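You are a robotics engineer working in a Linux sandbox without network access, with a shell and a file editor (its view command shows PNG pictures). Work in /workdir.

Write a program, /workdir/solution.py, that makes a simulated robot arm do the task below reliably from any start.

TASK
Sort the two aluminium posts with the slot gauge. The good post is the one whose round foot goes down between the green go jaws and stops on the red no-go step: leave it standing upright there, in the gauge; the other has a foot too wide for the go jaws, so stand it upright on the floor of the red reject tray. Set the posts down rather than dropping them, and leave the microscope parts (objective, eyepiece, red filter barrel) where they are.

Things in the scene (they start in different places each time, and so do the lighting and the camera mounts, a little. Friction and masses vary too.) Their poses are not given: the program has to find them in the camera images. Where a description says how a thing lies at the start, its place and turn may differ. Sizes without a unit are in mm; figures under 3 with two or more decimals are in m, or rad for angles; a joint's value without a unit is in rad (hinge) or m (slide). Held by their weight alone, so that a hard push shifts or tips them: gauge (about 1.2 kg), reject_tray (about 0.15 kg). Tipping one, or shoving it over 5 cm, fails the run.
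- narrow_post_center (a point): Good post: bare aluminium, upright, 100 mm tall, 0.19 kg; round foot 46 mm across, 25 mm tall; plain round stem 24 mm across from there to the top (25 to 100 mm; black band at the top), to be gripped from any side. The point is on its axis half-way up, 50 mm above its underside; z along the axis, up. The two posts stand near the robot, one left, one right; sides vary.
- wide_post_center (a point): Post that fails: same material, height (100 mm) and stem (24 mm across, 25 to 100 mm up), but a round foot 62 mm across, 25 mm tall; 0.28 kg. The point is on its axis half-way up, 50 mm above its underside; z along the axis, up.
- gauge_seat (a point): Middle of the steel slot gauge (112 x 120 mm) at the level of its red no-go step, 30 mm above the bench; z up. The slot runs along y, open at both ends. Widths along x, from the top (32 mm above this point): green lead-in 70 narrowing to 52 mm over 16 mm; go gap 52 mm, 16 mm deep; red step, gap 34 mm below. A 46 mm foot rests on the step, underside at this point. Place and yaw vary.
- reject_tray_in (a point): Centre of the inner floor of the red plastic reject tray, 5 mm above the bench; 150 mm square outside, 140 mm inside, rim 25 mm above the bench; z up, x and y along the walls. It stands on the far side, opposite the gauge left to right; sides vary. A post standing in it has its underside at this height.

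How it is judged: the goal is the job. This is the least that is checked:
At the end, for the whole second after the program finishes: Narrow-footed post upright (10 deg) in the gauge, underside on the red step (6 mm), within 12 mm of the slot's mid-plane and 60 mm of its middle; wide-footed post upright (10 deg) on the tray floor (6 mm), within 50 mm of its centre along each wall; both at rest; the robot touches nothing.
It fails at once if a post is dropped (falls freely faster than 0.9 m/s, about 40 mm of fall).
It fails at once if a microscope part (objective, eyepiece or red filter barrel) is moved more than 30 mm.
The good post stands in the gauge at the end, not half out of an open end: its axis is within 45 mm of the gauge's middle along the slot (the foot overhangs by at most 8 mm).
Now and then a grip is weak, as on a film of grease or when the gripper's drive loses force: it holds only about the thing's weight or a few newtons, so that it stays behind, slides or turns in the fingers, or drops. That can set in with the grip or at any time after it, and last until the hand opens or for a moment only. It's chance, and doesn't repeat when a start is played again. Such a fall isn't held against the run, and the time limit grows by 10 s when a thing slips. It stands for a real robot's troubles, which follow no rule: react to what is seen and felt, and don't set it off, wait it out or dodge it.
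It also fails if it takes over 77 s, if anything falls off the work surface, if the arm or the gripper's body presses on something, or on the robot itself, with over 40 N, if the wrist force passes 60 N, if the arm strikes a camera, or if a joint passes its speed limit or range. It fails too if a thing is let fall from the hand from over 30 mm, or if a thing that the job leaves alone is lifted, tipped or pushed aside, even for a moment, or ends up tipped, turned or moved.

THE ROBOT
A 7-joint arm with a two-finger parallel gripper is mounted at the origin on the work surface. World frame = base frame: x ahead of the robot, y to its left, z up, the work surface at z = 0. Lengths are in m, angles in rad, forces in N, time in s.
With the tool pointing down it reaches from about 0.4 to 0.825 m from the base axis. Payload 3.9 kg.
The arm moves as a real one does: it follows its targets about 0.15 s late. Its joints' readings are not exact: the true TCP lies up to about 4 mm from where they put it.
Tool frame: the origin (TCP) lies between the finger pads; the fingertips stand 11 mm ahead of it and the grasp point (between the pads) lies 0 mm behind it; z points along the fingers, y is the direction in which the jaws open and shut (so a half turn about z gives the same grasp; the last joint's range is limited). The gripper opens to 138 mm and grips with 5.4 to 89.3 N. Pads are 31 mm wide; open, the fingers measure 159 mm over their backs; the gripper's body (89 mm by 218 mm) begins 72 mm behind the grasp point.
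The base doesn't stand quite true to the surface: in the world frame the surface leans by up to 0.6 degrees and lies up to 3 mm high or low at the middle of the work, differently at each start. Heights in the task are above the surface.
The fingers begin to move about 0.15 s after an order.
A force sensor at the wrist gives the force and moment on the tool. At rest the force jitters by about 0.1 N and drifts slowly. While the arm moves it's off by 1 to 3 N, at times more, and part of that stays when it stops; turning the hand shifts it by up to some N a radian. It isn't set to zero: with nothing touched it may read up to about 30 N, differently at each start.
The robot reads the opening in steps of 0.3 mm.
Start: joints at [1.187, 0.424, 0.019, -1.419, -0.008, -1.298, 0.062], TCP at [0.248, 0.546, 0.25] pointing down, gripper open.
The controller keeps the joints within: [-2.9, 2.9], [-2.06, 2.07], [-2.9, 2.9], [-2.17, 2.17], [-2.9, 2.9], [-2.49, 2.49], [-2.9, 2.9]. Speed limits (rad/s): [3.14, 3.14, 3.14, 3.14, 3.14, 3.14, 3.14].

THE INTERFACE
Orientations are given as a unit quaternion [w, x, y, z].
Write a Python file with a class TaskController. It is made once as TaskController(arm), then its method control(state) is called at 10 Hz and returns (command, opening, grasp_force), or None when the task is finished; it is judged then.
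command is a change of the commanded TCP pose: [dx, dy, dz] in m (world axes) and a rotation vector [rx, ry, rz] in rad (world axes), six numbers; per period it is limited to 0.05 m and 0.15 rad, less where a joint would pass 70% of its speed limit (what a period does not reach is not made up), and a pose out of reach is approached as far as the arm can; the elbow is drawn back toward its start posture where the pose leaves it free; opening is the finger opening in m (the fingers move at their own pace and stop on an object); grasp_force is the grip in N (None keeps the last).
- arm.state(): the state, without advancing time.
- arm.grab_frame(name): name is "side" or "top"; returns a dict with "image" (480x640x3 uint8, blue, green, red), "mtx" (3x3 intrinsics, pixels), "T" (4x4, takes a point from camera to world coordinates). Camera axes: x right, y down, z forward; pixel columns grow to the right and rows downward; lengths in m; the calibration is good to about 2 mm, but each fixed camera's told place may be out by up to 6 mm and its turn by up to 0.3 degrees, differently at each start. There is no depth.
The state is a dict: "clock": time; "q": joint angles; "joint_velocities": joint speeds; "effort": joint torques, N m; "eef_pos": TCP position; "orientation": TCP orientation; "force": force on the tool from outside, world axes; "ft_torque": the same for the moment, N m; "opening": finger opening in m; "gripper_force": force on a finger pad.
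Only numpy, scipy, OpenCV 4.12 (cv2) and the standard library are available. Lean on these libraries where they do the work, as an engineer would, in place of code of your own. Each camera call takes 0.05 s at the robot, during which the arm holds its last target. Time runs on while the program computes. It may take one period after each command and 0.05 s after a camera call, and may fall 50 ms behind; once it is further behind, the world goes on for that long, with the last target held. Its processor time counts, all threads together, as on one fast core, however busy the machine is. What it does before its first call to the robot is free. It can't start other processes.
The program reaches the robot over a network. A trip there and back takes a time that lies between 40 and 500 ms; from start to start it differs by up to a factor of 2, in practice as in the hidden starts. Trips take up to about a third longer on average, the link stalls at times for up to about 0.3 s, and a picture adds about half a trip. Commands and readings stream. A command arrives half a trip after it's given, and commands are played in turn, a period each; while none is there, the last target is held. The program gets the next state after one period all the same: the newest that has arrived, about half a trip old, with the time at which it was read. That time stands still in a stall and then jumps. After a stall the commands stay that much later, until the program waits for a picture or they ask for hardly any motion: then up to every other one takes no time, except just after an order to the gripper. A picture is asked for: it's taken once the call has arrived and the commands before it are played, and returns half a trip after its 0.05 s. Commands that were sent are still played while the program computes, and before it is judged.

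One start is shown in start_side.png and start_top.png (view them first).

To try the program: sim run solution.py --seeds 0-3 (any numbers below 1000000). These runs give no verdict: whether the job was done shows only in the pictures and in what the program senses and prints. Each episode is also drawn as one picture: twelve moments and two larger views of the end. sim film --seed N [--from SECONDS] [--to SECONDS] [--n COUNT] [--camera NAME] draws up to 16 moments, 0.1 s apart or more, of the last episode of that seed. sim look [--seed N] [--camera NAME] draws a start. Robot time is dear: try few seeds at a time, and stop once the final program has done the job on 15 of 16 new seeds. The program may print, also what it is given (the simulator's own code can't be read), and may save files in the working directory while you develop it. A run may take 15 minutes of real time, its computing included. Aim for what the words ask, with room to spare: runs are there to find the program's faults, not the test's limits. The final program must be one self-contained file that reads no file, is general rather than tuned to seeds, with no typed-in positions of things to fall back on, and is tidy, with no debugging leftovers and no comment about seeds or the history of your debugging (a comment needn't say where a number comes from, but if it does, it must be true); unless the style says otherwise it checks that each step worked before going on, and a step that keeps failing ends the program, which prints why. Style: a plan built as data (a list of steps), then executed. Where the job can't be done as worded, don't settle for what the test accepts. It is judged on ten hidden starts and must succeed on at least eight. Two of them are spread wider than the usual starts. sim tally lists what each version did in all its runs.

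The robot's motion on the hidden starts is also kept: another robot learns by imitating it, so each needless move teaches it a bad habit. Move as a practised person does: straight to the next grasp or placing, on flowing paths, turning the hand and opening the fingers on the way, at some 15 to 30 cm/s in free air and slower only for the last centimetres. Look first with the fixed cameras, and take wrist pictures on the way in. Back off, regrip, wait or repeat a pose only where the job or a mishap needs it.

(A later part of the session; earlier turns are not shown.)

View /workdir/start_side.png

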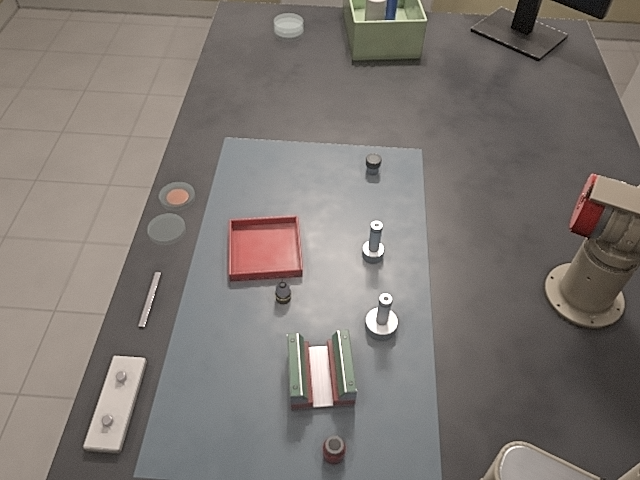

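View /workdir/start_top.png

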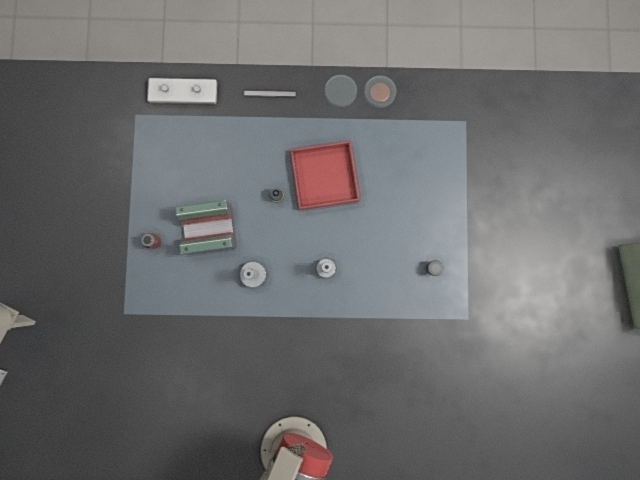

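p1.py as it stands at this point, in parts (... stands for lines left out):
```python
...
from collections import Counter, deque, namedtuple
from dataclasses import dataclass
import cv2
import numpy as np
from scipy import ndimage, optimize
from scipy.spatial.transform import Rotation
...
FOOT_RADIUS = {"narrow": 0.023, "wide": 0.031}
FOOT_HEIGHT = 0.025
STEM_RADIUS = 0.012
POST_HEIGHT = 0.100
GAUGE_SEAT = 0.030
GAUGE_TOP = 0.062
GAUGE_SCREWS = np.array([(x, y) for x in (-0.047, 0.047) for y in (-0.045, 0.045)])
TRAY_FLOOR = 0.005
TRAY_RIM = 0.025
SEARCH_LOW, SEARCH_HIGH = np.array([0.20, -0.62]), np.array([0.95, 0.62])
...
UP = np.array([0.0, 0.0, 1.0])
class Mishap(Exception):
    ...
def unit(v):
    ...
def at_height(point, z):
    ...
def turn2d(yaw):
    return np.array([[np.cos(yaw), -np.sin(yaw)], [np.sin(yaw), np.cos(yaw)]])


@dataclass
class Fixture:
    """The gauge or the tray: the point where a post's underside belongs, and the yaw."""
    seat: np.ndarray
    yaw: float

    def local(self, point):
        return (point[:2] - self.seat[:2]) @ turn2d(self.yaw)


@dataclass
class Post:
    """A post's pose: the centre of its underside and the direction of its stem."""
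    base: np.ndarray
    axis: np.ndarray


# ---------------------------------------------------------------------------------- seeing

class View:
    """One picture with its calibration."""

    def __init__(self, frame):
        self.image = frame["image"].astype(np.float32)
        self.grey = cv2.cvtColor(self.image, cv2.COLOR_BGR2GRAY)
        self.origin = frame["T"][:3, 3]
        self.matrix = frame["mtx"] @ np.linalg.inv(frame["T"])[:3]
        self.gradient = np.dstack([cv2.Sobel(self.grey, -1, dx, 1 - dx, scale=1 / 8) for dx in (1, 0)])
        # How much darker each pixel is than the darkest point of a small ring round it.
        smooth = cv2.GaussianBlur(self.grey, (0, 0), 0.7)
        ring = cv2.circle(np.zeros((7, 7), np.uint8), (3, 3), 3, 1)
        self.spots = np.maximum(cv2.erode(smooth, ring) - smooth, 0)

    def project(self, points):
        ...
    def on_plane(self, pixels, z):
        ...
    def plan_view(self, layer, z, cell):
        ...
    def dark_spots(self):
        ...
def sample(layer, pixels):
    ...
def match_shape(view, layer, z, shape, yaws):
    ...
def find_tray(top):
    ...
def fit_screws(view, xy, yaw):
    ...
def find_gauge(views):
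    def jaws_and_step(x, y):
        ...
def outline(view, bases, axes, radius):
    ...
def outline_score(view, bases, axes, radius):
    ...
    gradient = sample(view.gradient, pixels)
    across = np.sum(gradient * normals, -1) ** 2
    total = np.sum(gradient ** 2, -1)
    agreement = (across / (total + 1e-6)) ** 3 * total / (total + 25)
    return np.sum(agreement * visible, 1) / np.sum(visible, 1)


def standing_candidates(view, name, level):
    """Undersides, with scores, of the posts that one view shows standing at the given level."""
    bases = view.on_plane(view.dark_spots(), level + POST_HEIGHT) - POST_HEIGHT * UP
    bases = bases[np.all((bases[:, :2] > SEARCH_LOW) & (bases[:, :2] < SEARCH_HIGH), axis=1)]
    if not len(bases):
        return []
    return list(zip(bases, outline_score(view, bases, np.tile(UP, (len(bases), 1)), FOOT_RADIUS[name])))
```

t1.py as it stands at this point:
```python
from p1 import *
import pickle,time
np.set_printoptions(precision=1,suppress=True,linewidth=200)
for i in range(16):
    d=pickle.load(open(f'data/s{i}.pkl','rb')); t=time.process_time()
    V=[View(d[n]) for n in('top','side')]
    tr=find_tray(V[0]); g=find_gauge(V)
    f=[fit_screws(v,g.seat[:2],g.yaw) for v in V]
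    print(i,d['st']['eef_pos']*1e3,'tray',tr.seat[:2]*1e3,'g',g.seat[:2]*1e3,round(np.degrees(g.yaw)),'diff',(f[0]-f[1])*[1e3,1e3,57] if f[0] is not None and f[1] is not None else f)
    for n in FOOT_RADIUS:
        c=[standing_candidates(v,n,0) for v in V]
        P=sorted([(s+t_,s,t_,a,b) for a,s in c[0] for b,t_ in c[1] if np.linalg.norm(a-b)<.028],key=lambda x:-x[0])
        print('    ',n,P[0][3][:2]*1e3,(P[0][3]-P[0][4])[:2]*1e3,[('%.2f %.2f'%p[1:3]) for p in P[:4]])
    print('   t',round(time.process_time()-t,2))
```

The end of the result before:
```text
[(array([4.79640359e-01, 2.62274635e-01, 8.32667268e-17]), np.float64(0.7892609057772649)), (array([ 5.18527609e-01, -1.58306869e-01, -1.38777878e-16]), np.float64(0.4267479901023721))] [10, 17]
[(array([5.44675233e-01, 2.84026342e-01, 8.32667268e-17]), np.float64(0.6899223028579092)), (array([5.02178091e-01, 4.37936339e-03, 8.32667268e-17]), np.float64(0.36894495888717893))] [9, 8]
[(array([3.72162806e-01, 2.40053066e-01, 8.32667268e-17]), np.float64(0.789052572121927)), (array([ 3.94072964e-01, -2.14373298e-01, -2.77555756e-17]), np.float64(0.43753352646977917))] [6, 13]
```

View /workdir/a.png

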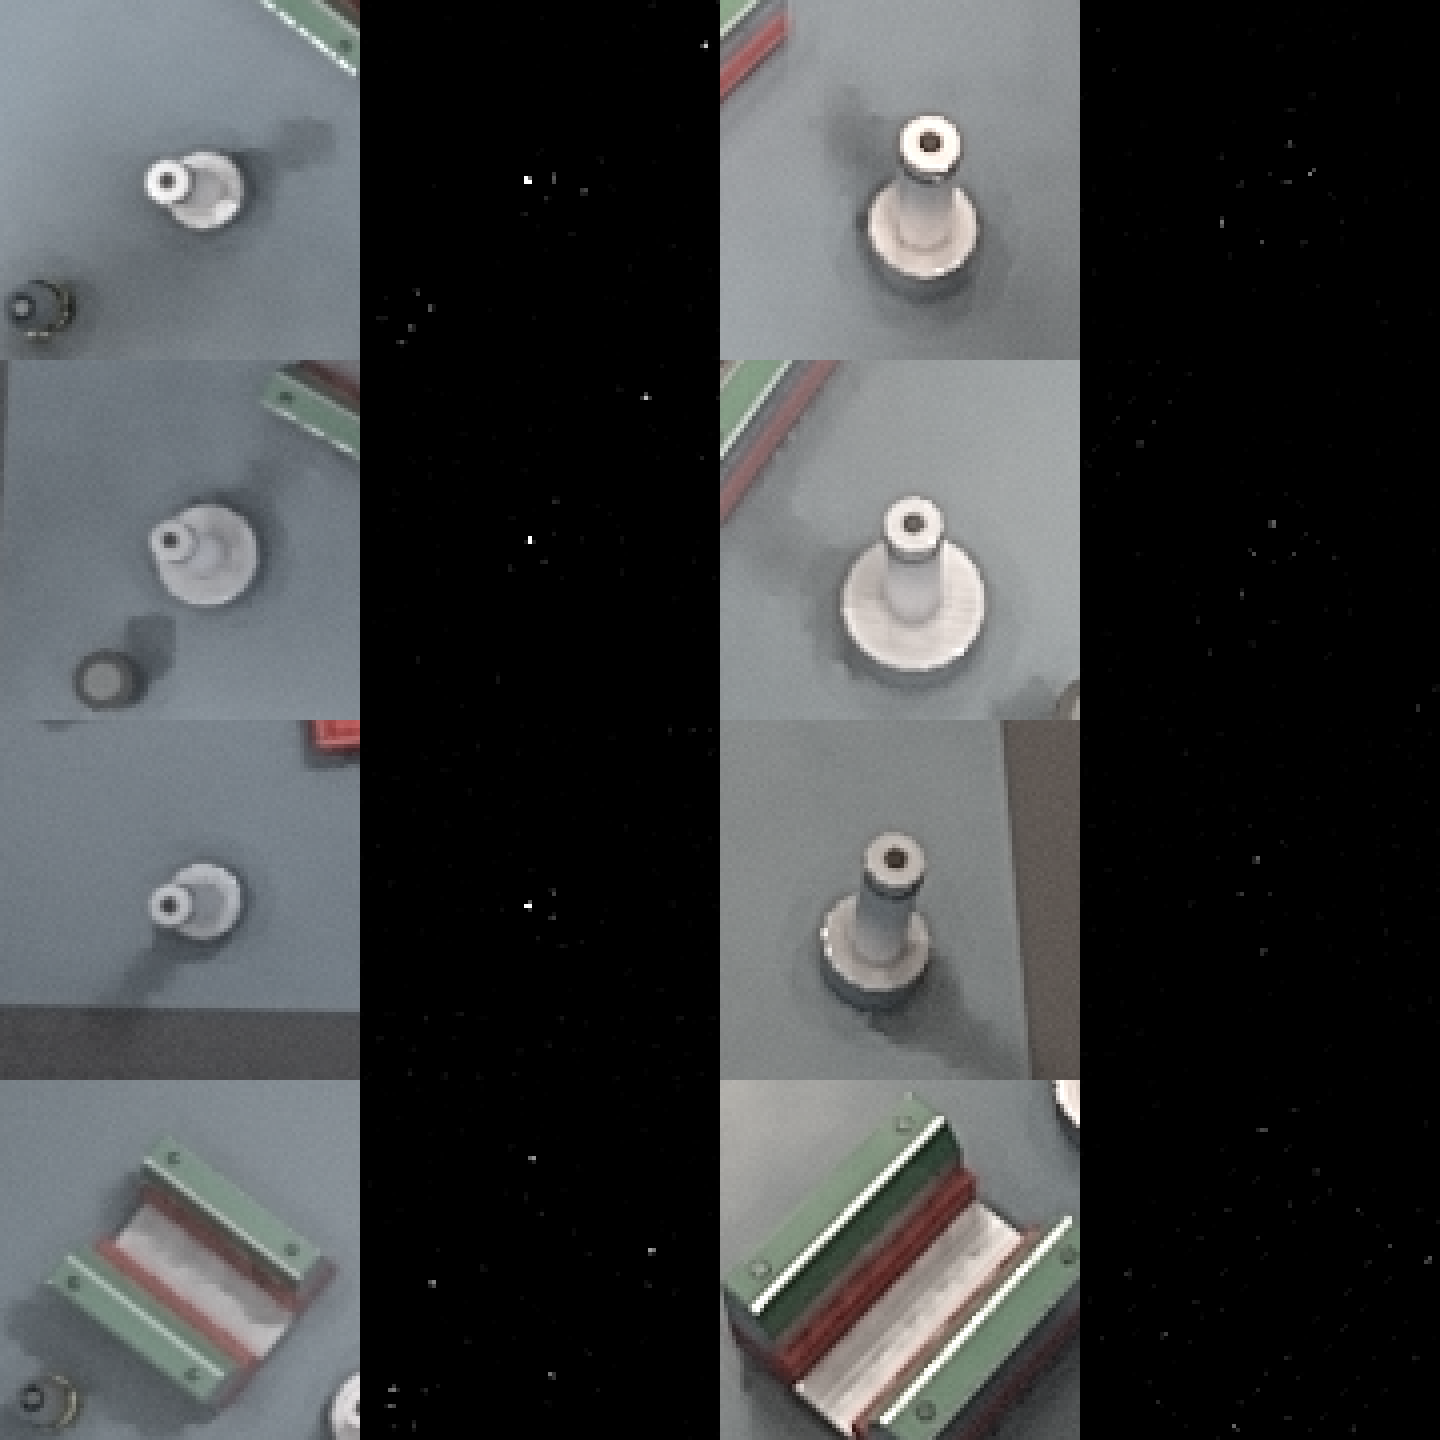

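```bash
cd /workdir; python3 - <<'E'
s=open('p1.py').read()
s=s.replace('''        ring = cv2.circle(np.zeros((7, 7), np.uint8), (3, 3), 3, 1)
        self.spots = np.maximum(cv2.erode(smooth, ring) - smooth, 0)
''','''        rings = [cv2.circle(np.zeros((11, 11), np.uint8), (5, 5), radius, 1) for radius in (3, 4, 5)]
        self.spots = np.max([smooth] + [cv2.erode(smooth, ring) for ring in rings], axis=0) - smooth
''')
s=s.replace('''    """One picture with its calibration."""

    def __init__(self, frame):
''','''    """One picture with its calibration, the camera's place corrected by a shift."""

    def __init__(self, frame, shift=0.0):
        pose = np.array(frame["T"])
        pose[:3, 3] += shift
''').replace('frame["T"][:3, 3]','pose[:3, 3]').replace('inv(frame["T"])','inv(pose)')
s=s.replace('#CONST\n','''# The robot.
CAMERAS = ("top", "side")
PERIOD = 0.1
START_TARGET = np.array([0.248, 0.546, 0.25])  # the controller's target before the first command
OPEN = 0.066
GRIP_FORCE = 16.0
SPEED = 0.30
ACCELERATION = 0.7
TURN_SPEED = 1.1
ENTRY_SPEED = 0.05  # of a foot between the gauge's jaws or the tray's walls
TOUCH_SPEED = 0.012
TRAVEL_CLEARANCE = 0.025
ATTEMPTS = 3

''')
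s=s[:s.index('def standing_candidates')]
s+='''def standing_posts(view, level):
    """The posts that one view shows standing at the given height, as (score, name, underside)."""
    bases = view.on_plane(view.dark_spots(), level + POST_HEIGHT) - POST_HEIGHT * UP
    bases = bases[np.all((bases[:, :2] > SEARCH_LOW) & (bases[:, :2] < SEARCH_HIGH), axis=1)]
    found = [max((outline_score(view, base[None], UP[None], radius)[0], name)
                 for name, radius in FOOT_RADIUS.items()) + (base,) for base in bases]
    return [sighting for sighting in found if sighting[0] > 0.48]


def best_sighting(sightings, name, tolerance):
    """A post's underside as the two views agree on it, or else as the surer one sees it."""
    top, side = ([(score, base) for score, seen, base in view if seen == name] for view in sightings)
    options = [(score, [base]) for score, base in top + side if score > 0.55]
    options += [(a_score + b_score, [a, b]) for a_score, a in top for b_score, b in side
                if np.linalg.norm(a - b) < tolerance]
    return max(options, key=lambda option: option[0], default=(0, []))[1]


class Scene:
    """What is known of the gauge, the tray and the posts."""

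    def __init__(self, frames):
        sightings = [standing_posts(View(frame), 0.0) for frame in frames]
        seen = {name: best_sighting(sightings, name, 0.030) for name in FOOT_RADIUS}
        if not all(seen.values()):
            raise Mishap("the two posts are not both to be seen")
        self.posts = {name: Post(np.mean(bases, axis=0), UP) for name, bases in seen.items()}
        # Each camera is a little off; shift both so that they meet half-way.
        pairs = [np.mean(bases, axis=0) - bases for bases in seen.values() if len(bases) == 2]
        self.shifts = np.mean(pairs or [np.zeros((2, 3))], axis=0)
        self.update(frames)

    def update(self, frames):
        raise NotImplementedError
'''
s=s[:s.index('class Scene:')]
s+='''class Scene:
    """What is known of the gauge, the tray and the posts."""

    def __init__(self, frames):
        # Each camera's told place is a little off: shift both so that they agree on the posts.
        sightings = [standing_posts(View(frame), 0.0) for frame in frames]
        seen = [best_sighting(sightings, name, 0.030) for name in FOOT_RADIUS]
        shifts = [np.mean(bases, axis=0) - bases for bases in seen if len(bases) == 2]
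        self.shifts = np.mean(shifts or [np.zeros((2, 3))], axis=0)

        views = self.views(frames)
        self.gauge = find_gauge(views)
        self.tray = find_tray(views[0])
        self.posts = self.find_standing(views, [0.0])
        if len(self.posts) < 2:
            raise Mishap("the two posts are not both to be seen")

    def views(self, frames):
        return [View(frame, shift) for frame, shift in zip(frames, self.shifts)]

    def destination(self, name):
        return self.gauge if name == "narrow" else self.tray

    def over_gauge(self, point):
        return np.abs(self.gauge.local(point)).max() < 0.060

    def over_tray(self, point):
        return np.abs(self.tray.local(point)).max() < 0.070

    def supports(self, base):
        """Whether there is something to stand on at this place and height."""
        if self.over_gauge(base):
            return base[2] > GAUGE_SEAT + 0.002 or (base[2] > TRAY_RIM and abs(self.gauge.local(base)[0]) < 0.010)
        return abs(base[2] - TRAY_FLOOR * self.over_tray(base)) < 0.002

    def find_standing(self, views, levels):
        sightings = [[sighting for level in levels for sighting in standing_posts(view, level)
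                      if self.supports(sighting[2])] for view in views]
        seen = {name: best_sighting(sightings, name, 0.012) for name in FOOT_RADIUS}
        return {name: Post(np.mean(bases, axis=0), UP) for name, bases in seen.items() if bases}

    def is_sorted(self, name):
        post, fixture = self.posts[name], self.destination(name)
        leeway = (0.010, 0.030) if name == "narrow" else (0.042, 0.042)
        return (post.axis[2] > 0.99 and abs(post.base[2] - fixture.seat[2]) < 0.005
                and np.all(np.abs(fixture.local(post.base)) < leeway))


def in_sight(point, camera, tcp, rotation):
    """Whether a camera sees a point past the arm, taken as a chain of balls."""
    body = tcp + rotation.apply([(0, y, -0.12) for y in (-0.08, -0.03, 0.03, 0.08)] + [(0, 0, -0.03)])
    forearm = np.linspace(tcp + rotation.apply((0, 0, -0.30)), at_height(0.4 * tcp, 0.8), 6)
    radii = [0.075] * 4 + [0.05] + [0.12] * 6
    gaps = np.linalg.norm(np.cross(np.vstack([body, forearm]) - point, unit(camera - point)), axis=1)
    return np.all(gaps - radii > 0.025)


# ---------------------------------------------------------------------------------- moving

def pointing_down(yaw):
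    return Rotation.from_euler("xz", [np.pi, yaw])


def rounded_path(corners, radius=0.07):
    """Closely spaced points along a polyline with rounded corners, and their distances along it."""
    corners = np.array(corners)
    corners = corners[np.append(np.linalg.norm(np.diff(corners, axis=0), axis=1) > 1e-4, True)]
    legs = np.diff(corners, axis=0)
    share = np.full(len(legs), 0.5)
    share[:1] = share[-1:] = 0.6
    cuts = unit(legs) * np.minimum(radius, share * np.linalg.norm(legs, axis=1))[:, None]
    t = np.linspace(0, 1, 200)[:, None]
    bends = [corner - (1 - t) ** 2 * before + t ** 2 * after
             for corner, before, after in zip(corners[1:], cuts, cuts[1:])]
    points = np.vstack([corners[0], *bends, corners[-1]])
    along = np.append(0, np.cumsum(np.linalg.norm(np.diff(points, axis=0), axis=1) + 1e-9))
    even = np.linspace(0, along[-1], int(along[-1] / 0.001) + 5)
    return np.column_stack([np.interp(even, along, column) for column in points.T]), even


def pace(points, along, limits):
    """The distance reached after each period, from rest to rest, within speed limits along the path."""
    step = along[1]
    curvature = np.linalg.norm(np.gradient(np.gradient(points, axis=0), axis=0), axis=1) / step ** 2
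    squares = np.minimum(limits ** 2, 1.5 * ACCELERATION / (curvature + 1e-6))
    squares[[0, -1]] = 0
    gain = 2 * ACCELERATION * along
    squares = np.minimum.accumulate(squares - gain) + gain
    squares = np.minimum.accumulate((squares + gain)[::-1])[::-1] - gain
    speeds = np.sqrt(np.maximum(squares, 0))
    times = np.append(0, np.cumsum(2 * step / (speeds[1:] + speeds[:-1])))
    return np.interp(np.linspace(0, times[-1], int(times[-1] / PERIOD) + 2)[1:], times, along)


class Hand:
    """The commanded pose and grip. Its moves are generators that yield one command a period."""

    def __init__(self, state):
        self.state = state
        self.forces = deque([state["force"]], maxlen=12)
        # At the start the arm sags a few millimetres from its target.
        at_start = np.linalg.norm(state["eef_pos"] - START_TARGET) < 0.02
        self.position = np.array(START_TARGET if at_start else state["eef_pos"])
        self.rotation = pointing_down(self.measured_rotation().as_euler("xyz")[2])
        self.opening = state["opening"]

    def sense(self, state):
        self.state = state
        self.forces.append(state["force"])

    def measured_rotation(self):
        return Rotation.from_quat(np.roll(self.state["orientation"], -1))

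    def push(self):
        """The force on the tool beyond its level over the last second."""
        return self.state["force"] - np.median(self.forces, axis=0)

    def holds_stem(self):
        return abs(self.state["opening"] - 2 * STEM_RADIUS) < 0.005

    def command(self, position, rotation):
        change = np.append(position - self.position, (rotation * self.rotation.inv()).as_rotvec())
        self.position, self.rotation = position, rotation
        return change, self.opening, GRIP_FORCE

    def stay(self):
        return self.command(self.position, self.rotation)

    def wait_for(self, condition, failure, timeout=2.0):
        for _ in range(round(timeout / PERIOD)):
            if condition():
                return
            yield self.stay()
        raise Mishap(failure)

    def glide(self, waypoints, rotation=None, speed_at=lambda points, to_go: SPEED):
        """One flowing move through the waypoints, turning the hand over the middle of it."""
        points, along = rounded_path([self.position, *waypoints])
        length, first = along[-1], self.rotation
        turn = np.zeros(3) if rotation is None else (rotation * first.inv()).as_rotvec()
        margin = min(0.05, 0.25 * length)
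        phase = np.interp(along, [margin, length - margin], [0, 1])
        turned = phase ** 2 * (3 - 2 * phase)
        turn_limits = TURN_SPEED / (np.linalg.norm(turn) * np.gradient(turned, along[1]) + 1e-9)
        for distance in pace(points, along, np.minimum(speed_at(points, length - along), turn_limits)):
            position = np.array([np.interp(distance, along, column) for column in points.T])
            yield self.command(position, Rotation.from_rotvec(turn * np.interp(distance, along, turned)) * first)


# ---------------------------------------------------------------------------------- planning

Step = namedtuple("Step", "action transfer")


@dataclass
class Transfer:
    """How one post is moved: the hand's pose where it is picked up and where it is set down."""
    name: str
    grip_height: float
    pick: np.ndarray
    pick_rotation: Rotation
    place: np.ndarray
    place_rotation: Rotation


def plan_transfer(scene, name, rotation):
    """Choose the grasp and the placing for a post, given how the hand is turned before."""
    post, seat = scene.posts[name], scene.destination(name).seat
    # Beside the gauge the fingertips have to stay above its jaws.
    near_gauge = np.linalg.norm(scene.gauge.local(post.base)) < 0.15
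    grip_height = 0.080 if near_gauge else 0.062
    # With the jaws closing along the slot, the grasp doesn't shift the post across it,
    # so an error common to the post's and the gauge's measured places cancels out.
    bearing = np.mean([np.arctan2(point[1], point[0]) for point in (post.base, seat)])
    yaws = [yaw for yaw in scene.gauge.yaw + np.pi * np.arange(-1, 2) if abs(yaw - bearing) < 1.9]
    grasp = min(map(pointing_down, yaws), key=lambda option: (option * rotation.inv()).magnitude())
    return Transfer(name, grip_height, post.base + grip_height * UP, grasp, seat + grip_height * UP, grasp)


def build_plan(scene, hand):
    """The steps that sort whichever posts are not in place, in the order with the least travel."""
    def empty_travel(names):
        starts = [hand.position] + [scene.destination(name).seat for name in names]
        return sum(np.linalg.norm((scene.posts[name].base - start)[:2]) for name, start in zip(names, starts))

    unsorted = [name for name in FOOT_RADIUS if not scene.is_sorted(name)]
    plan, rotation = [], hand.rotation
    for name in min(unsorted, unsorted[::-1], key=empty_travel):
        transfer = plan_transfer(scene, name, rotation)
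        rotation = transfer.place_rotation
        plan += [Step(action, transfer) for action in ("reach", "grip", "deliver", "release")]
    return plan


# ---------------------------------------------------------------------------------- doing

class TaskController:
    def __init__(self, arm):
        self.arm = arm
        self.hand = self.scene = self.cameras = None
        self.commands = self.run()

    def control(self, state):
        self.hand = self.hand or Hand(state)
        self.hand.sense(state)
        return next(self.commands, None)

    def run(self):
        """Look, plan and execute, until the cameras show both posts in their places."""
        failures = Counter()
        try:
            self.first_look()
            while plan := build_plan(self.scene, self.hand):
                failed = yield from self.execute(plan)
                yield from self.survey()
                failed = failed or "the final inspection"
                failures[failed] += 1
                if failures[failed] >= ATTEMPTS and not all(map(self.scene.is_sorted, FOOT_RADIUS)):
                    raise Mishap(f"{failed} failed {ATTEMPTS} times")
            print("Done: the good post stands in the gauge and the other in the reject tray.")
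        except Mishap as reason:
            print(f"Stopped: {reason}.")

    def execute(self, plan):
        """Run the steps in turn; returns the label of the step that failed, if one did."""
        for step in plan:
            try:
                yield from getattr(self, step.action)(step.transfer)
            except Mishap as reason:
                label = f"step '{step.action}' of the {step.transfer.name} post"
                print(f"At {self.hand.state['clock']:.1f} s, {label} failed: {reason}.")
                yield from self.release(step.transfer)
                return label
        return None

    def pictures(self):
        frames = [self.arm.grab_frame(name) for name in CAMERAS]
        self.cameras = [frame["T"][:3, 3] for frame in frames]
        return frames

    def first_look(self):
        for attempts_left in reversed(range(ATTEMPTS)):
            try:
                self.scene = Scene(self.pictures())
                return
            except Mishap:
                if not attempts_left:
                    raise

    def survey(self):
        """Withdraw just far enough to see the posts, and find them again."""
        for cameras_needed in (1, 2):
            yield from self.withdraw(cameras_needed)
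            views = self.scene.views(self.pictures())
            found = self.scene.find_standing(views, [0.0, TRAY_FLOOR, GAUGE_SEAT])
            self.scene.posts.update(found)
            if len(found) == 2:
                return
        raise Mishap("a post is not to be seen")

    def withdraw(self, cameras_needed):
        hand = self.hand

        def shows_posts(tcp):
            return all(sum(all(in_sight(post.base + h * UP, camera, tcp, hand.rotation) for h in (0.01, POST_HEIGHT))
                           for camera in self.cameras) >= cameras_needed for post in self.scene.posts.values())

        above = at_height(hand.position, max(hand.position[2], 0.21))
        steps = np.arange(-20, 21) * 0.03
        offsets = sorted(((x, y, 0) for x in steps for y in steps), key=lambda offset: np.hypot(*offset[:2]))
        places = (tcp for tcp in above + offsets if 0.40 < np.hypot(*tcp[:2]) < 0.76 and tcp[0] > 0.2)
        yield from hand.glide([above, next(filter(shows_posts, places), START_TARGET)])
        yield hand.stay()

    def travel_level(self, goal, carried=None):
        """A height that clears the gauge and any post near the straight way to the goal."""
        way = np.linspace(self.hand.position[:2], goal[:2], 30)
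        tops = [post.base[2] + POST_HEIGHT for name, post in self.scene.posts.items()
                if name != carried and np.linalg.norm(way - post.base[:2], axis=1).min() < 0.09]
        return max(tops + [GAUGE_TOP + 0.02]) + TRAVEL_CLEARANCE

    def reach(self, transfer):
        """Bring the open fingers down round the stem."""
        hand = self.hand
        hand.opening = OPEN
        level = self.travel_level(transfer.pick) + 0.04
        rise = [at_height(hand.position, level)] if hand.position[2] < level - 0.02 else []
        for command in hand.glide([*rise, at_height(transfer.pick, level), transfer.pick], transfer.pick_rotation,
                                  lambda points, to_go: np.where(to_go < 0.06, 0.15, SPEED)):
            yield command
            if hand.push()[2] > 12 and hand.position[2] < hand.state["eef_pos"][2]:
                yield hand.command(hand.state["eef_pos"] + 0.005 * UP, hand.rotation)
                raise Mishap("the fingers met something on the way down")
        yield from hand.wait_for(lambda: np.linalg.norm(hand.state["eef_pos"] - transfer.pick) < 0.03,
                                 "the arm did not get to the post")

    def grip(self, transfer):
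        """Close on the stem, gently over the last millimetres."""
        hand = self.hand
        for hand.opening in (0.054, 0.044, 0.036, 0.029, 0.022, 0.0):
            yield hand.stay()
        yield from hand.wait_for(lambda: hand.holds_stem() and hand.state["gripper_force"] > 0.6 * GRIP_FORCE,
                                 "the fingers have no firm hold on the stem", timeout=1.2)

    def deliver(self, transfer):
        """Carry the post over in one arc and lower it until it is felt to stand."""
        hand, place = self.hand, transfer.place
        level = self.travel_level(place, carried=transfer.name) + transfer.grip_height
        entry = 0.036 if transfer.name == "narrow" else 0.015

        def speed_at(points, to_go):
            gap = to_go - 0.014
            return np.select([gap < 0.005, gap < entry], [TOUCH_SPEED, ENTRY_SPEED], SPEED)

        path = [at_height(hand.position, level), at_height(place, level), place - 0.014 * UP]
        trail = deque([hand.state["eef_pos"]], maxlen=3)
        for _ in range(6):
            for command in hand.glide(path, transfer.place_rotation, speed_at):
                yield command
                trail.append(hand.state["eef_pos"])
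                if not hand.holds_stem():
                    self.scene.posts[transfer.name] = Post(at_height(trail[0], 0.0), UP)
                    raise Mishap("the post slipped out of the fingers")
                offset = hand.state["eef_pos"] - place
                if np.hypot(*offset[:2]) < 0.015 and hand.push()[2] > np.interp(offset[2], [0.01, 0.05], [2.5, 6]):
                    break
            push, touch = hand.push(), hand.state["eef_pos"]
            # A foot that meets the gauge's lead-in is pushed towards the slot: follow the push.
            across = at_height(turn2d(self.scene.gauge.yaw)[:, 0], 0.0)
            on_lead_in = (transfer.name == "narrow" and touch[2] - place[2] > 0.009
                          and abs(push @ across) > 0.3 * push[2])
            if not on_lead_in:
                break
            yield hand.command(at_height(hand.position + 0.003 * np.sign(push @ across) * across, touch[2]), hand.rotation)
            for _ in range(4):
                yield hand.stay()
            path = [at_height(hand.position, path[-1][2])]
        self.scene.posts[transfer.name] = Post(self.scene.destination(transfer.name).seat, UP)
        yield hand.command(at_height(hand.position, touch[2]), hand.rotation)

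    def release(self, transfer):
        hand = self.hand
        hand.opening = OPEN
        yield from hand.wait_for(lambda: hand.state["opening"] > 0.030, "the fingers did not open")
'''
open('solution.py','w').write(s)
E
cat > t1.py <<'E'
from solution import *
import pickle,time
np.set_printoptions(precision=1,suppress=True,linewidth=200)
for i in range(16):
    d=pickle.load(open(f'data/s{i}.pkl','rb')); t=time.process_time()
    F=[d[n] for n in CAMERAS]; S=Scene(F); t=time.process_time()-t; V=S.views(F); g=S.gauge
    f=[fit_screws(v,g.seat[:2],g.yaw) for v in V]
    si=[standing_posts(v,0) for v in V]
    print(i,'%.2f'%t,'gdiff',(f[0]-f[1])*[1e3,1e3,57] if f[0] is not None and f[1] is not None else f,[np.subtract(*best_sighting(si,n,.012))[:2]*1e3 for n in FOOT_RADIUS],[[(round(float(a),2),b[0]) for a,b,c in s] for s in si])
E
python3 t1.py
cat > dbg_tail.py <<'E'


import pickle as _pk, hashlib as _h
_Base=TaskController
class TaskController(_Base):
    log=None
    def pictures(self):
        f=super().pictures()
        if self.log is None:
            self.log=dict(rows=[],frames=[],tr=[]); self.id=_h.md5(f[0]['T'].tobytes()).hexdigest()[:6]; print('ID',self.id)
        self.log['frames'].append(f); return f
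    tag=''
    def control(self,st):
        r=super().control(st)
        self.log['rows'].append((self.tag,dict(st),self.hand.position.copy(),self.hand.push()))
        if r is None:
            S=self.scene
            print('looks',len(self.log['frames']),{n:np.round(S.destination(n).local(p.base)*1e3,1).tolist() for n,p in S.posts.items()})
            _pk.dump(self.log,open(f'/workdir/data/log_{self.id}.pkl','wb'))
        return r
def _wrap(a):
    def f(self,*t):
        self.tag=a
        r=yield from getattr(_Base,a)(self,*t)
        if a=='deliver': print(' ',t[0].name,'t %.1f'%self.hand.state['clock'],'off',np.round((self.hand.state['eef_pos']-t[0].place)*1e3,1),'push',np.round(self.hand.push(),1))
        return r
    setattr(TaskController,a,f)
for _a in('reach','grip','deliver','release','survey'): _wrap(_a)
E
cat > go.sh <<'E'
cat solution.py dbg_tail.py $2 > dbg.py; sim run dbg.py --seeds $1 > run.log; sed 's/peaks (.*limit)//' run.log | grep -v -e printed -e ' ID '
awk '/^seed .*: /{s=$2;sub(":","",s)} /^ *ID /{print "mv data/log_"$2".pkl data/L"s".pkl"}' run.log | sh
E
cat > show.py <<'E'
import pickle,sys,numpy as np
np.set_printoptions(precision=1,suppress=True,linewidth=200)
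L=pickle.load(open(f'data/L{sys.argv[1]}.pkl','rb'));a,b=map(float,sys.argv[2:4])
for t,s,c,p in L['rows']:
    if a<=s['clock']<=b: print(t[:4],'%.2f'%s['clock'],c*1e3,s['eef_pos']*1e3,p,'%.1f %.1f'%(s['opening']*1e3,s['gripper_force']))
E
sh go.sh 0-2; python3 show.py 0 2.5 10
```

```text
0 0.22 gdiff [ 1.2  1.6 -0.6] [array([0.7, 2.6]), array([-0.7, -2.6])] [[(0.72, 'w'), (0.8, 'n')], [(0.78, 'w'), (0.71, 'n')]]
1 0.22 gdiff [ 1.6  0.  -0.9] [array([0.4, 0.4]), array([-0.4, -0.4])] [[(0.61, 'w'), (0.75, 'n')], [(0.64, 'n'), (0.82, 'w')]]
2 0.13 gdiff [ 0.4  0.  -0.6] [array([-0.7, -1.4]), array([0.7, 1.4])] [[(0.75, 'w'), (0.66, 'n')], [(0.68, 'n'), (0.75, 'w')]]
3 0.13 gdiff [0.8 3.6 0.6] [array([-0.6,  0.6]), array([ 0.6, -0.6])] [[(0.66, 'n'), (0.73, 'w')], [(0.79, 'w'), (0.75, 'n')]]
4 0.16 gdiff [ 1.2 -2.  -0.9] [array([-0.7, -0.2]), array([0.7, 0.2])] [[(0.77, 'n'), (0.77, 'w')], [(0.6, 'n'), (0.8, 'w')]]
5 0.13 gdiff [-1.2 -2.2 -1.1] [array([0.6, 1.2]), array([-0.6, -1.2])] [[(0.65, 'w'), (0.67, 'n')], [(0.77, 'w'), (0.81, 'n')]]
6 0.14 gdiff [-1.6  0.8  0.3] [array([ 0.2, -0.2]), array([-0.2,  0.2])] [[(0.71, 'n'), (0.76, 'w')], [(0.66, 'n'), (0.75, 'w')]]
7 0.13 gdiff [-0.4  1.2  1.1] [array([0.3, 1.3]), array([-0.3, -1.3])] [[(0.72, 'n'), (0.74, 'w')], [(0.76, 'w'), (0.71, 'n')]]
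8 0.13 gdiff [0.8 0.  0.3] [array([0.2, 0.2]), array([-0.2, -0.2])] [[(0.72, 'w'), (0.68, 'n')], [(0.78, 'w'), (0.74, 'n')]]
9 0.20 gdiff [ 2.6 -2.6 -0.3] [array([-0.9, -1.5]), array([0.9, 1.5])] [[(0.71, 'n'), (0.6, 'w')], [(0.8, 'n'), (0.82, 'w')]]
10 0.14 gdiff [ 0.8  0.  -0.9] [array([-1. , -0.6]), array([1. , 0.6])] [[(0.7, 'w'), (0.79, 'n')], [(0.75, 'n'), (0.8, 'w')]]
11 0.12 gdiff [-0.4  0.4  0.6] [array([-0. ,  0.5]), array([ 0. , -0.5])] [[(0.7, 'w'), (0.66, 'n')], [(0.7, 'n'), (0.79, 'w')]]
12 0.18 gdiff [-0.8 -1.2 -0.4] [array([ 1.1, -0.8]), array([-1.1,  0.8])] [[(0.67, 'n'), (0.7, 'w')], [(0.87, 'w'), (0.82, 'n')]]
13 0.18 gdiff [-0.4 -2.  -0.6] [array([-0.1,  0.3]), array([ 0.1, -0.3])] [[(0.58, 'w'), (0.71, 'n')], [(0.78, 'w'), (0.8, 'n')]]
14 0.12 gdiff [ 2.4  4.  -0.9] [array([-0.3, -0. ]), array([0.3, 0. ])] [[(0.63, 'w'), (0.79, 'n')], [(0.67, 'w'), (0.71, 'n')]]
15 0.16 gdiff [ 0.8  3.6 -0.6] [array([ 0.1, -2.4]), array([-0.1,  2.4])] [[(0.73, 'w'), (0.74, 'n')], [(0.7, 'n'), (0.85, 'w')]]
seed 0: ran (16.43 s, 0.09 s of it while the program computed)
  : {'wrist_N': 14.45, 'joint_speed': 0.27}
      narrow t 7.1 off [-0.1  0.6 -2.9] push [-0.4  1.1  9.7]
      wide t 13.3 off [ 1.1 -0.8  1.6] push [-0.2 -0.7  7.2]
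    Done: the good post stands in the gauge and the other in the reject tray.
    looks 2 {'narrow': [2.4, 1.1], 'wide': [2.1, -0.0]}
seed 1: ran (16.66 s, 0.24 s of it while the program computed)
  : {'wrist_N': 13.88, 'joint_speed': 0.19}
      wide t 6.4 off [-0.8  2.6 -2. ] push [-2.9 -0.1 10. ]
      narrow t 13.3 off [0.  0.2 3.1] push [-0.  -0.   7.9]
    Done: the good post stands in the gauge and the other in the reject tray.
    looks 2 {'narrow': [-0.5, 6.4], 'wide': [-3.2, 5.0]}
seed 2: ran (17.53 s, 0.18 s of it while the program computed)
  : {'wrist_N': 12.91, 'joint_speed': 0.24}
      wide t 7.9 off [ 0.2  0.3 -5.6] push [-0.   0.4  6.4]
      narrow t 14.0 off [0.9 1.  1.4] push [-0.   0.3  8.4]
    Done: the good post stands in the gauge and the other in the reject tray.
    looks 2 {'narrow': [1.5, 6.8], 'wide': [1.9, 5.9]}
seed 0 drawn, picture: /workdir/pics/film_20_0.png
seed 1 drawn, picture: /workdir/pics/film_20_1.png
seed 2 drawn, picture: /workdir/pics/film_20_2.png
3 run
reac 2.56 [471.6 265.2 135.6] [434.5 315.2 186.2] [-0.5 -0.3  1.3] 66.0 0.0
reac 2.67 [474.5 261.6 119.2] [446.5 300.4 179.6] [ 0.2 -1.1  0.4] 66.0 0.0
reac 2.77 [475.3 260.6 104.6] [459.4 284.8 167.3] [ 1.7 -0.4 -1.4] 66.0 0.0
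reac 2.87 [475.3 260.6  90. ] [469.  272.5 152. ] [ 0.6 -2.7  0.7] 66.0 0.0
reac 2.97 [475.3 260.6  75.4] [478.1 259.3 135.2] [ 1.8 -2.7  0.8] 66.0 0.0
reac 3.07 [475.3 260.6  65.4] [481.  255.7 119.9] [-0.1 -0.2 -0. ] 66.0 0.0
reac 3.17 [475.3 260.6  62. ] [481.6 255.3 105. ] [-0.5 -1.4 -1. ] 66.0 0.0
grip 3.27 [475.3 260.6  62. ] [481.9 255.2  90.5] [ 0.4 -1.4  0.3] 66.0 0.0
grip 3.37 [475.3 260.6  62. ] [481.2 255.6  77.5] [ 0.4 -2.5 -1.1] 66.0 0.0
grip 3.47 [475.3 260.6  62. ] [478.3 257.8  68.4] [-0.6 -0.2 -0.7] 66.0 0.0
grip 3.56 [475.3 260.6  62. ] [476.7 259.8  64.6] [ 0.1 -1.  -1.1] 64.0 0.0
grip 3.66 [475.3 260.6  62. ] [475.6 261.5  63.1] [-0.5 -0.2 -0.4] 53.4 0.0
grip 3.77 [475.3 260.6  62. ] [474.2 263.1  61.7] [-0.1 -0.1  0.3] 42.0 0.0
grip 3.87 [475.3 260.6  62. ] [473.  264.5  60.6] [-0.1  0.3  0.2] 33.9 0.0
grip 3.97 [475.3 260.6  62. ] [473.4 263.2  59.6] [0.2 0.4 0. ] 26.9 0.8
deli 4.07 [475.3 260.6  65.5] [473.9 261.9  59.3] [-0.7  0.4  3.6] 23.6 16.0
deli 4.16 [475.3 260.6  75.9] [474.1 261.7  59.3] [-0.4  0.3  1.5] 23.6 16.0
deli 4.27 [475.3 260.6  93.3] [474.6 260.9  59.4] [ 0.6 -0.  -2.3] 23.6 16.0
deli 4.35 [476.  260.2 117.6] [474.9 260.7  61. ] [-0.2 -0.3 -3.2] 23.6 16.0
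deli 4.47 [482.7 256.3 141.8] [472.2 258.8  67.9] [ 0.1  1.2 -3.4] 23.6 16.0
deli 4.55 [496.  248.6 157.9] [468.8 257.   78.3] [ 0.6  1.  -4.3] 23.6 16.0
deli 4.67 [517.1 236.4 167.2] [470.5 257.8 101.6] [-0.3 -1.1 -3. ] 23.6 16.0
deli 4.77 [542.9 221.5 169. ] [474.9 256.4 125. ] [-2.6 -1.3 -0.2] 23.6 16.0
deli 4.86 [568.7 206.5 168.7] [483.1 251.5 143.4] [-0.6 -0.7 -0.2] 23.6 16.0
deli 4.96 [593.1 192.4 163. ] [499.3 243.  157.9] [-0.3  0.8 -0.7] 23.6 16.0
deli 5.07 [609.4 182.9 150.7] [524.8 229.4 168.9] [ 0.4 -0.9 -0.7] 23.6 16.0
deli 5.16 [616.9 178.6 137. ] [548.4 216.3 170.9] [-2.  -0.9 -1.4] 23.6 16.0
deli 5.27 [619.1 177.3 128. ] [575.7 200.4 168.3] [ 1.4 -1.6  1.9] 23.6 16.0
deli 5.37 [619.8 176.9 123. ] [597.1 185.7 160. ] [0.9 1.1 2.2] 23.6 16.0
deli 5.47 [620.1 176.7 118.1] [610.3 171.1 147.6] [ 0.3 -2.9  1. ] 23.6 16.0
deli 5.57 [620.2 176.7 113.1] [615.3 174.5 135.3] [-0.7  1.5  0.4] 23.6 16.0
deli 5.66 [620.2 176.7 108.1] [617.1 179.1 128. ] [ 0.5  0.8 -0.1] 23.6 16.0
deli 5.76 [620.2 176.7 103.1] [619.5 183.4 123.3] [ 0.1  0.3 -0. ] 23.6 16.0
deli 5.87 [620.2 176.7  98.2] [622.3 183.9 118.8] [1.1 0.4 1. ] 23.6 16.0
deli 5.96 [620.2 176.7  96.1] [621.7 180.4 113.1] [0.3 0.3 0.5] 23.6 16.0
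deli 6.07 [620.2 176.7  95. ] [621.3 178.1 106.6] [-0.2  0.8  0.3] 23.6 16.0
deli 6.17 [620.2 176.7  93.8] [620.8 177.3 101.2] [-0.6 -0.1  0.1] 23.6 16.0
deli 6.26 [620.2 176.7  92.6] [620.4 177.1  97.7] [-1.  -0.1 -0.5] 23.6 16.0
deli 6.37 [620.2 176.7  91.4] [620.4 177.1  95.6] [-0.2  0.1 -0.2] 23.6 16.0
deli 6.47 [620.2 176.7  90.2] [620.3 177.3  94.3] [-0.5 -0.   0.1] 23.6 16.0
deli 6.57 [620.2 176.7  89. ] [620.  177.7  93. ] [-0.6 -0.3 -0.2] 23.6 16.0
deli 6.67 [620.2 176.7  87.8] [619.9 178.1  91.8] [ 0.4  0.6 -0. ] 23.6 16.0
deli 6.78 [620.2 176.7  86.6] [620.  177.5  90.4] [-0.4  0.  -0.2] 23.6 16.0
deli 6.87 [620.2 176.7  85.4] [620.  177.3  89.3] [-0.1  0.5  0.2] 23.6 16.0
deli 6.96 [620.2 176.7  89.2] [620.1 177.3  89.2] [-0.3  0.8  5. ] 23.6 16.0
rele 7.06 [620.2 176.7  89.2] [620.1 177.3  89.1] [-0.4  1.1  9.7] 23.6 16.0
rele 7.17 [620.2 176.7  89.2] [620.1 177.3  89.1] [-1.4  1.2 14.2] 23.6 16.0
rele 7.26 [620.2 176.7  89.2] [620.2 177.4  89.1] [-2.   1.1 15.8] 23.6 16.0
rele 7.37 [620.2 176.7  89.2] [620.5 177.4  88.3] [ 0.9 -0.   3.9] 25.6 0.0
reac 7.47 [620.2 176.7  92.6] [619.5 176.6  87.1] [-0.   0.1  1.2] 46.6 0.0
reac 7.57 [620.2 176.7 102.7] [618.8 176.5  85.7] [ 0.5  0.2 -2. ] 63.5 0.0
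reac 7.67 [620.2 176.7 119.6] [619.8 177.   86.2] [ 0.1 -0.1 -0.7] 65.8 0.0
reac 7.77 [620.  176.1 143.3] [620.2 177.2  86.8] [ 1.4  0.2 -0.5] 66.0 0.0
reac 7.86 [618.  169.  167.2] [616.7 176.   90.7] [ 1.5 -0.4 -0.4] 66.0 0.0
reac 7.97 [613.8 154.8 183.3] [614.  175.1 106.1] [-1.  -0.9 -1.8] 66.0 0.0
reac 8.07 [607.2 132.2 192.8] [615.8 175.5 125. ] [-0.7  1.1 -1. ] 66.0 0.0
reac 8.16 [599.  104.1 195. ] [617.  173.7 146.2] [-0.4  0.  -0. ] 66.0 0.0
reac 8.27 [590.7  75.8 195. ] [614.3 163.7 168.5] [1.5 0.2 0.4] 66.0 0.0
reac 8.37 [582.5  47.5 195. ] [611.4 148.5 185.1] [-0.7 -1.7  1.2] 66.0 0.0
reac 8.47 [574.2  19.2 195. ] [607.5 125.8 194.4] [-1.3 -0.   0.9] 66.0 0.0
reac 8.57 [565.9  -9.1 195. ] [598.5  96.4 196.6] [ 1.6 -1.5 -1.6] 66.0 0.0
reac 8.67 [557.6 -37.4 195. ] [590.4  68.1 197.2] [ 0.3 -1.6 -1.3] 66.0 0.0
reac 8.77 [549.4 -65.6 195. ] [582.3  39.6 197.4] [ 2.5 -0.1 -0.1] 66.0 0.0
reac 8.87 [541.1 -93.9 195. ] [574.1  11.2 197.5] [-0.9 -0.  -1.7] 66.0 0.0
reac 8.96 [ 533.2 -121.1  190.7] [566.6 -14.9 197.6] [ 0.1 -1.9  0. ] 66.0 0.0
reac 9.07 [ 527.4 -140.9  179. ] [557.7 -45.6 197.6] [-0.2 -1.   1. ] 66.0 0.0
reac 9.17 [ 523.7 -153.4  159.9] [549.6 -74.  197.6] [ 1.4 -0.3 -0. ] 66.0 0.0
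reac 9.27 [ 522.2 -158.6  136.9] [ 541.7 -102.   195.6] [ 1.5 -0.   0.7] 66.0 0.0
reac 9.37 [ 522.1 -159.1  119.6] [ 534.4 -128.3  190. ] [-0.4  0.6  0.5] 66.0 0.0
reac 9.45 [ 522.1 -159.1  104.9] [ 528.6 -148.6  181.2] [ 0.2 -1.8  2.4] 66.0 0.0
reac 9.57 [ 522.1 -159.1   90.1] [ 523.1 -161.8  159.3] [ 0.1 -1.6  0.4] 66.0 0.0
reac 9.67 [ 522.1 -159.1   75.5] [ 522.8 -162.2  139.3] [ 0.5 -0.2  0.7] 66.0 0.0
reac 9.77 [ 522.1 -159.1   65.4] [ 523.  -162.2  122.9] [-0.4  1.5 -0.2] 66.0 0.0
reac 9.87 [ 522.1 -159.1   62. ] [ 523.4 -162.1  107.8] [-0.4  0.3 -0.5] 66.0 0.0
reac 9.97 [ 522.1 -159.1   62. ] [ 523.7 -161.7   93. ] [-1.5  1.2 -1.6] 66.0 0.0
```

View /workdir/pics/film_20_0.png

```bash
cd /workdir; sh go.sh 3-10; sim tally
```

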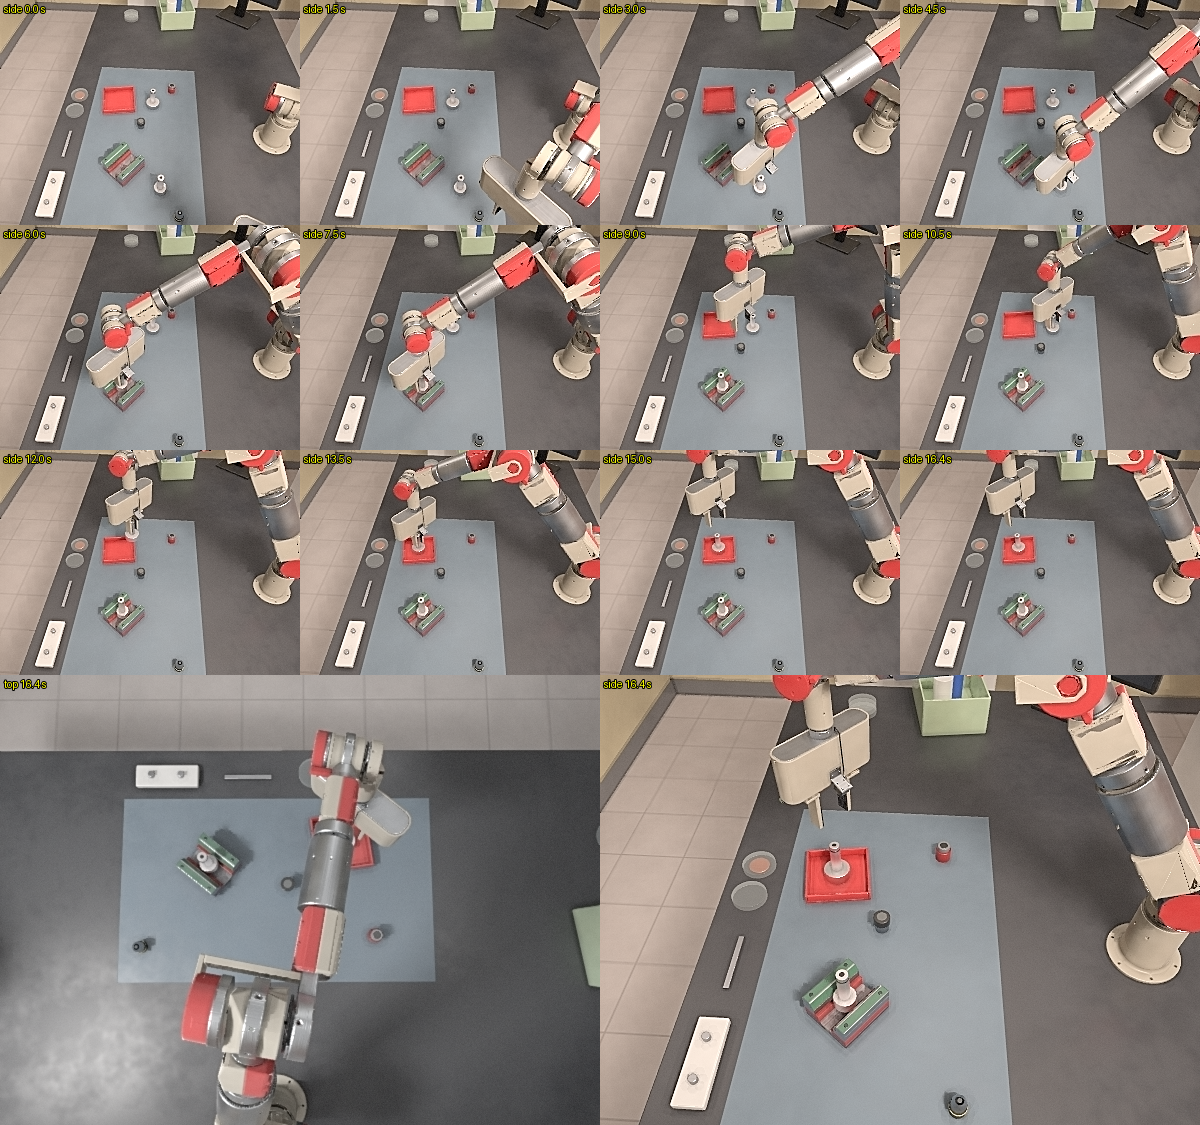

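```text
seed 3: ran (16.87 s, 0.09 s of it while the program computed)
  : {'wrist_N': 13.83, 'joint_speed': 0.2}
      narrow t 7.0 off [0.1 0.4 0.2] push [-0.4 -0.   9.4]
      wide t 13.2 off [ 0.6 -0.4  3.6] push [-0.8  0.1  8.1]
    Done: the good post stands in the gauge and the other in the reject tray.
    looks 2 {'narrow': [-0.4, -3.4], 'wide': [2.4, -3.5]}
seed 4: ran (17.79 s, 0.3 s of it while the program computed)
  : {'wrist_N': 27.89, 'joint_speed': 0.24}
      wide t 7.7 off [-0.2  0.4 -0.7] push [-2.2  0.7 15.5]
      narrow t 14.4 off [0.6 0.1 0.8] push [-1.3  0.1  9. ]
    Done: the good post stands in the gauge and the other in the reject tray.
    looks 2 {'narrow': [1.8, -1.8], 'wide': [-2.6, -3.1]}
seed 5: ran (17.2 s, 0.14 s of it while the program computed)
  : {'wrist_N': 15.84, 'joint_speed': 0.26}
      narrow t 7.5 off [-0.1  0.3 -1.4] push [0.1 0.6 8.7]
      wide t 13.8 off [0.3 0.5 2.6] push [-0.3  0.1 12. ]
    Done: the good post stands in the gauge and the other in the reject tray.
    looks 2 {'narrow': [-0.8, -2.3], 'wide': [2.3, -1.9]}
seed 6: ran (17.9 s, 0.11 s of it while the program computed)
  : {'wrist_N': 18.28, 'joint_speed': 0.2}
      wide t 7.9 off [ 0.5  0.3 -2.3] push [-1.2  0.8  6.3]
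      narrow t 14.4 off [ 0.1  0.2 -0.3] push [-1.1  0.1 11.2]
    Done: the good post stands in the gauge and the other in the reject tray.
    looks 2 {'narrow': [1.0, -1.7], 'wide': [0.7, -3.0]}
seed 7: ran (18.46 s, 0.23 s of it while the program computed)
  : {'wrist_N': 17.83, 'joint_speed': 0.21}
      narrow t 7.8 off [-0.   0.3 -2.6] push [-0.9  0.9  9. ]
      wide t 14.7 off [0.4 0.5 4.4] push [-0.9  0.   9.7]
    Done: the good post stands in the gauge and the other in the reject tray.
    looks 2 {'narrow': [1.5, -1.8], 'wide': [0.7, -2.7]}
seed 8: ran (17.63 s, 0.19 s of it while the program computed)
  : {'wrist_N': 15.56, 'joint_speed': 0.27}
      narrow t 7.1 off [-0.4  1.1 -2.5] push [-1.3 -0.3  9.9]
      wide t 14.2 off [0.2 0.7 2.2] push [-2.   1.2 10.4]
    Done: the good post stands in the gauge and the other in the reject tray.
    looks 2 {'narrow': [1.7, -4.8], 'wide': [3.4, -4.9]}
seed 9: ran (16.67 s, 0.17 s of it while the program computed)
  : {'wrist_N': 12.25, 'joint_speed': 0.27}
      wide t 6.8 off [-0.7  4.  -2.7] push [-0.6  0.5  5.1]
      narrow t 13.4 off [-0.5 -0.6 -1.1] push [-0.5 -0.7  8.4]
    Done: the good post stands in the gauge and the other in the reject tray.
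    looks 2 {'narrow': [-1.6, 6.9], 'wide': [-0.0, 5.5]}
seed 10: ran (20.32 s, 0.21 s of it while the program computed)
  : {'wrist_N': 22.61, 'joint_speed': 0.22}
      wide t 9.1 off [ 0.1  0.4 -6.3] push [-2.1  1.3 13. ]
      narrow t 16.5 off [ 0.2  0.2 -0.5] push [-0.1  0.8  9.4]
    Done: the good post stands in the gauge and the other in the reject tray.
    looks 2 {'narrow': [2.2, 0.7], 'wide': [-0.9, 3.9]}
seed 3 drawn, picture: /workdir/pics/film_28_3.png
seed 4 drawn, picture: /workdir/pics/film_28_4.png
seed 5 drawn, picture: /workdir/pics/film_28_5.png
seed 6 drawn, picture: /workdir/pics/film_28_6.png
seed 7 drawn, picture: /workdir/pics/film_28_7.png
seed 8 drawn, picture: /workdir/pics/film_28_8.png
seed 9 drawn, picture: /workdir/pics/film_28_9.png
seed 10 drawn, picture: /workdir/pics/film_28_10.png
8 run
version 1, grab.py: 16 runs, on seeds 0-15; peak wrist force 1 N, highest fall 0 mm, largest shift of a thing to be left alone 0 mm
version 2, mv.py: 1 runs, on seeds 1; peak wrist force 25 N, highest fall 0 mm, largest shift of a thing to be left alone 0 mm
version 3, dbg.py: 11 runs, on seeds 0-10; peak wrist force 28 N, highest fall 0 mm, largest shift of a thing to be left alone 0 mm
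The program as it stands hasn't run.
```

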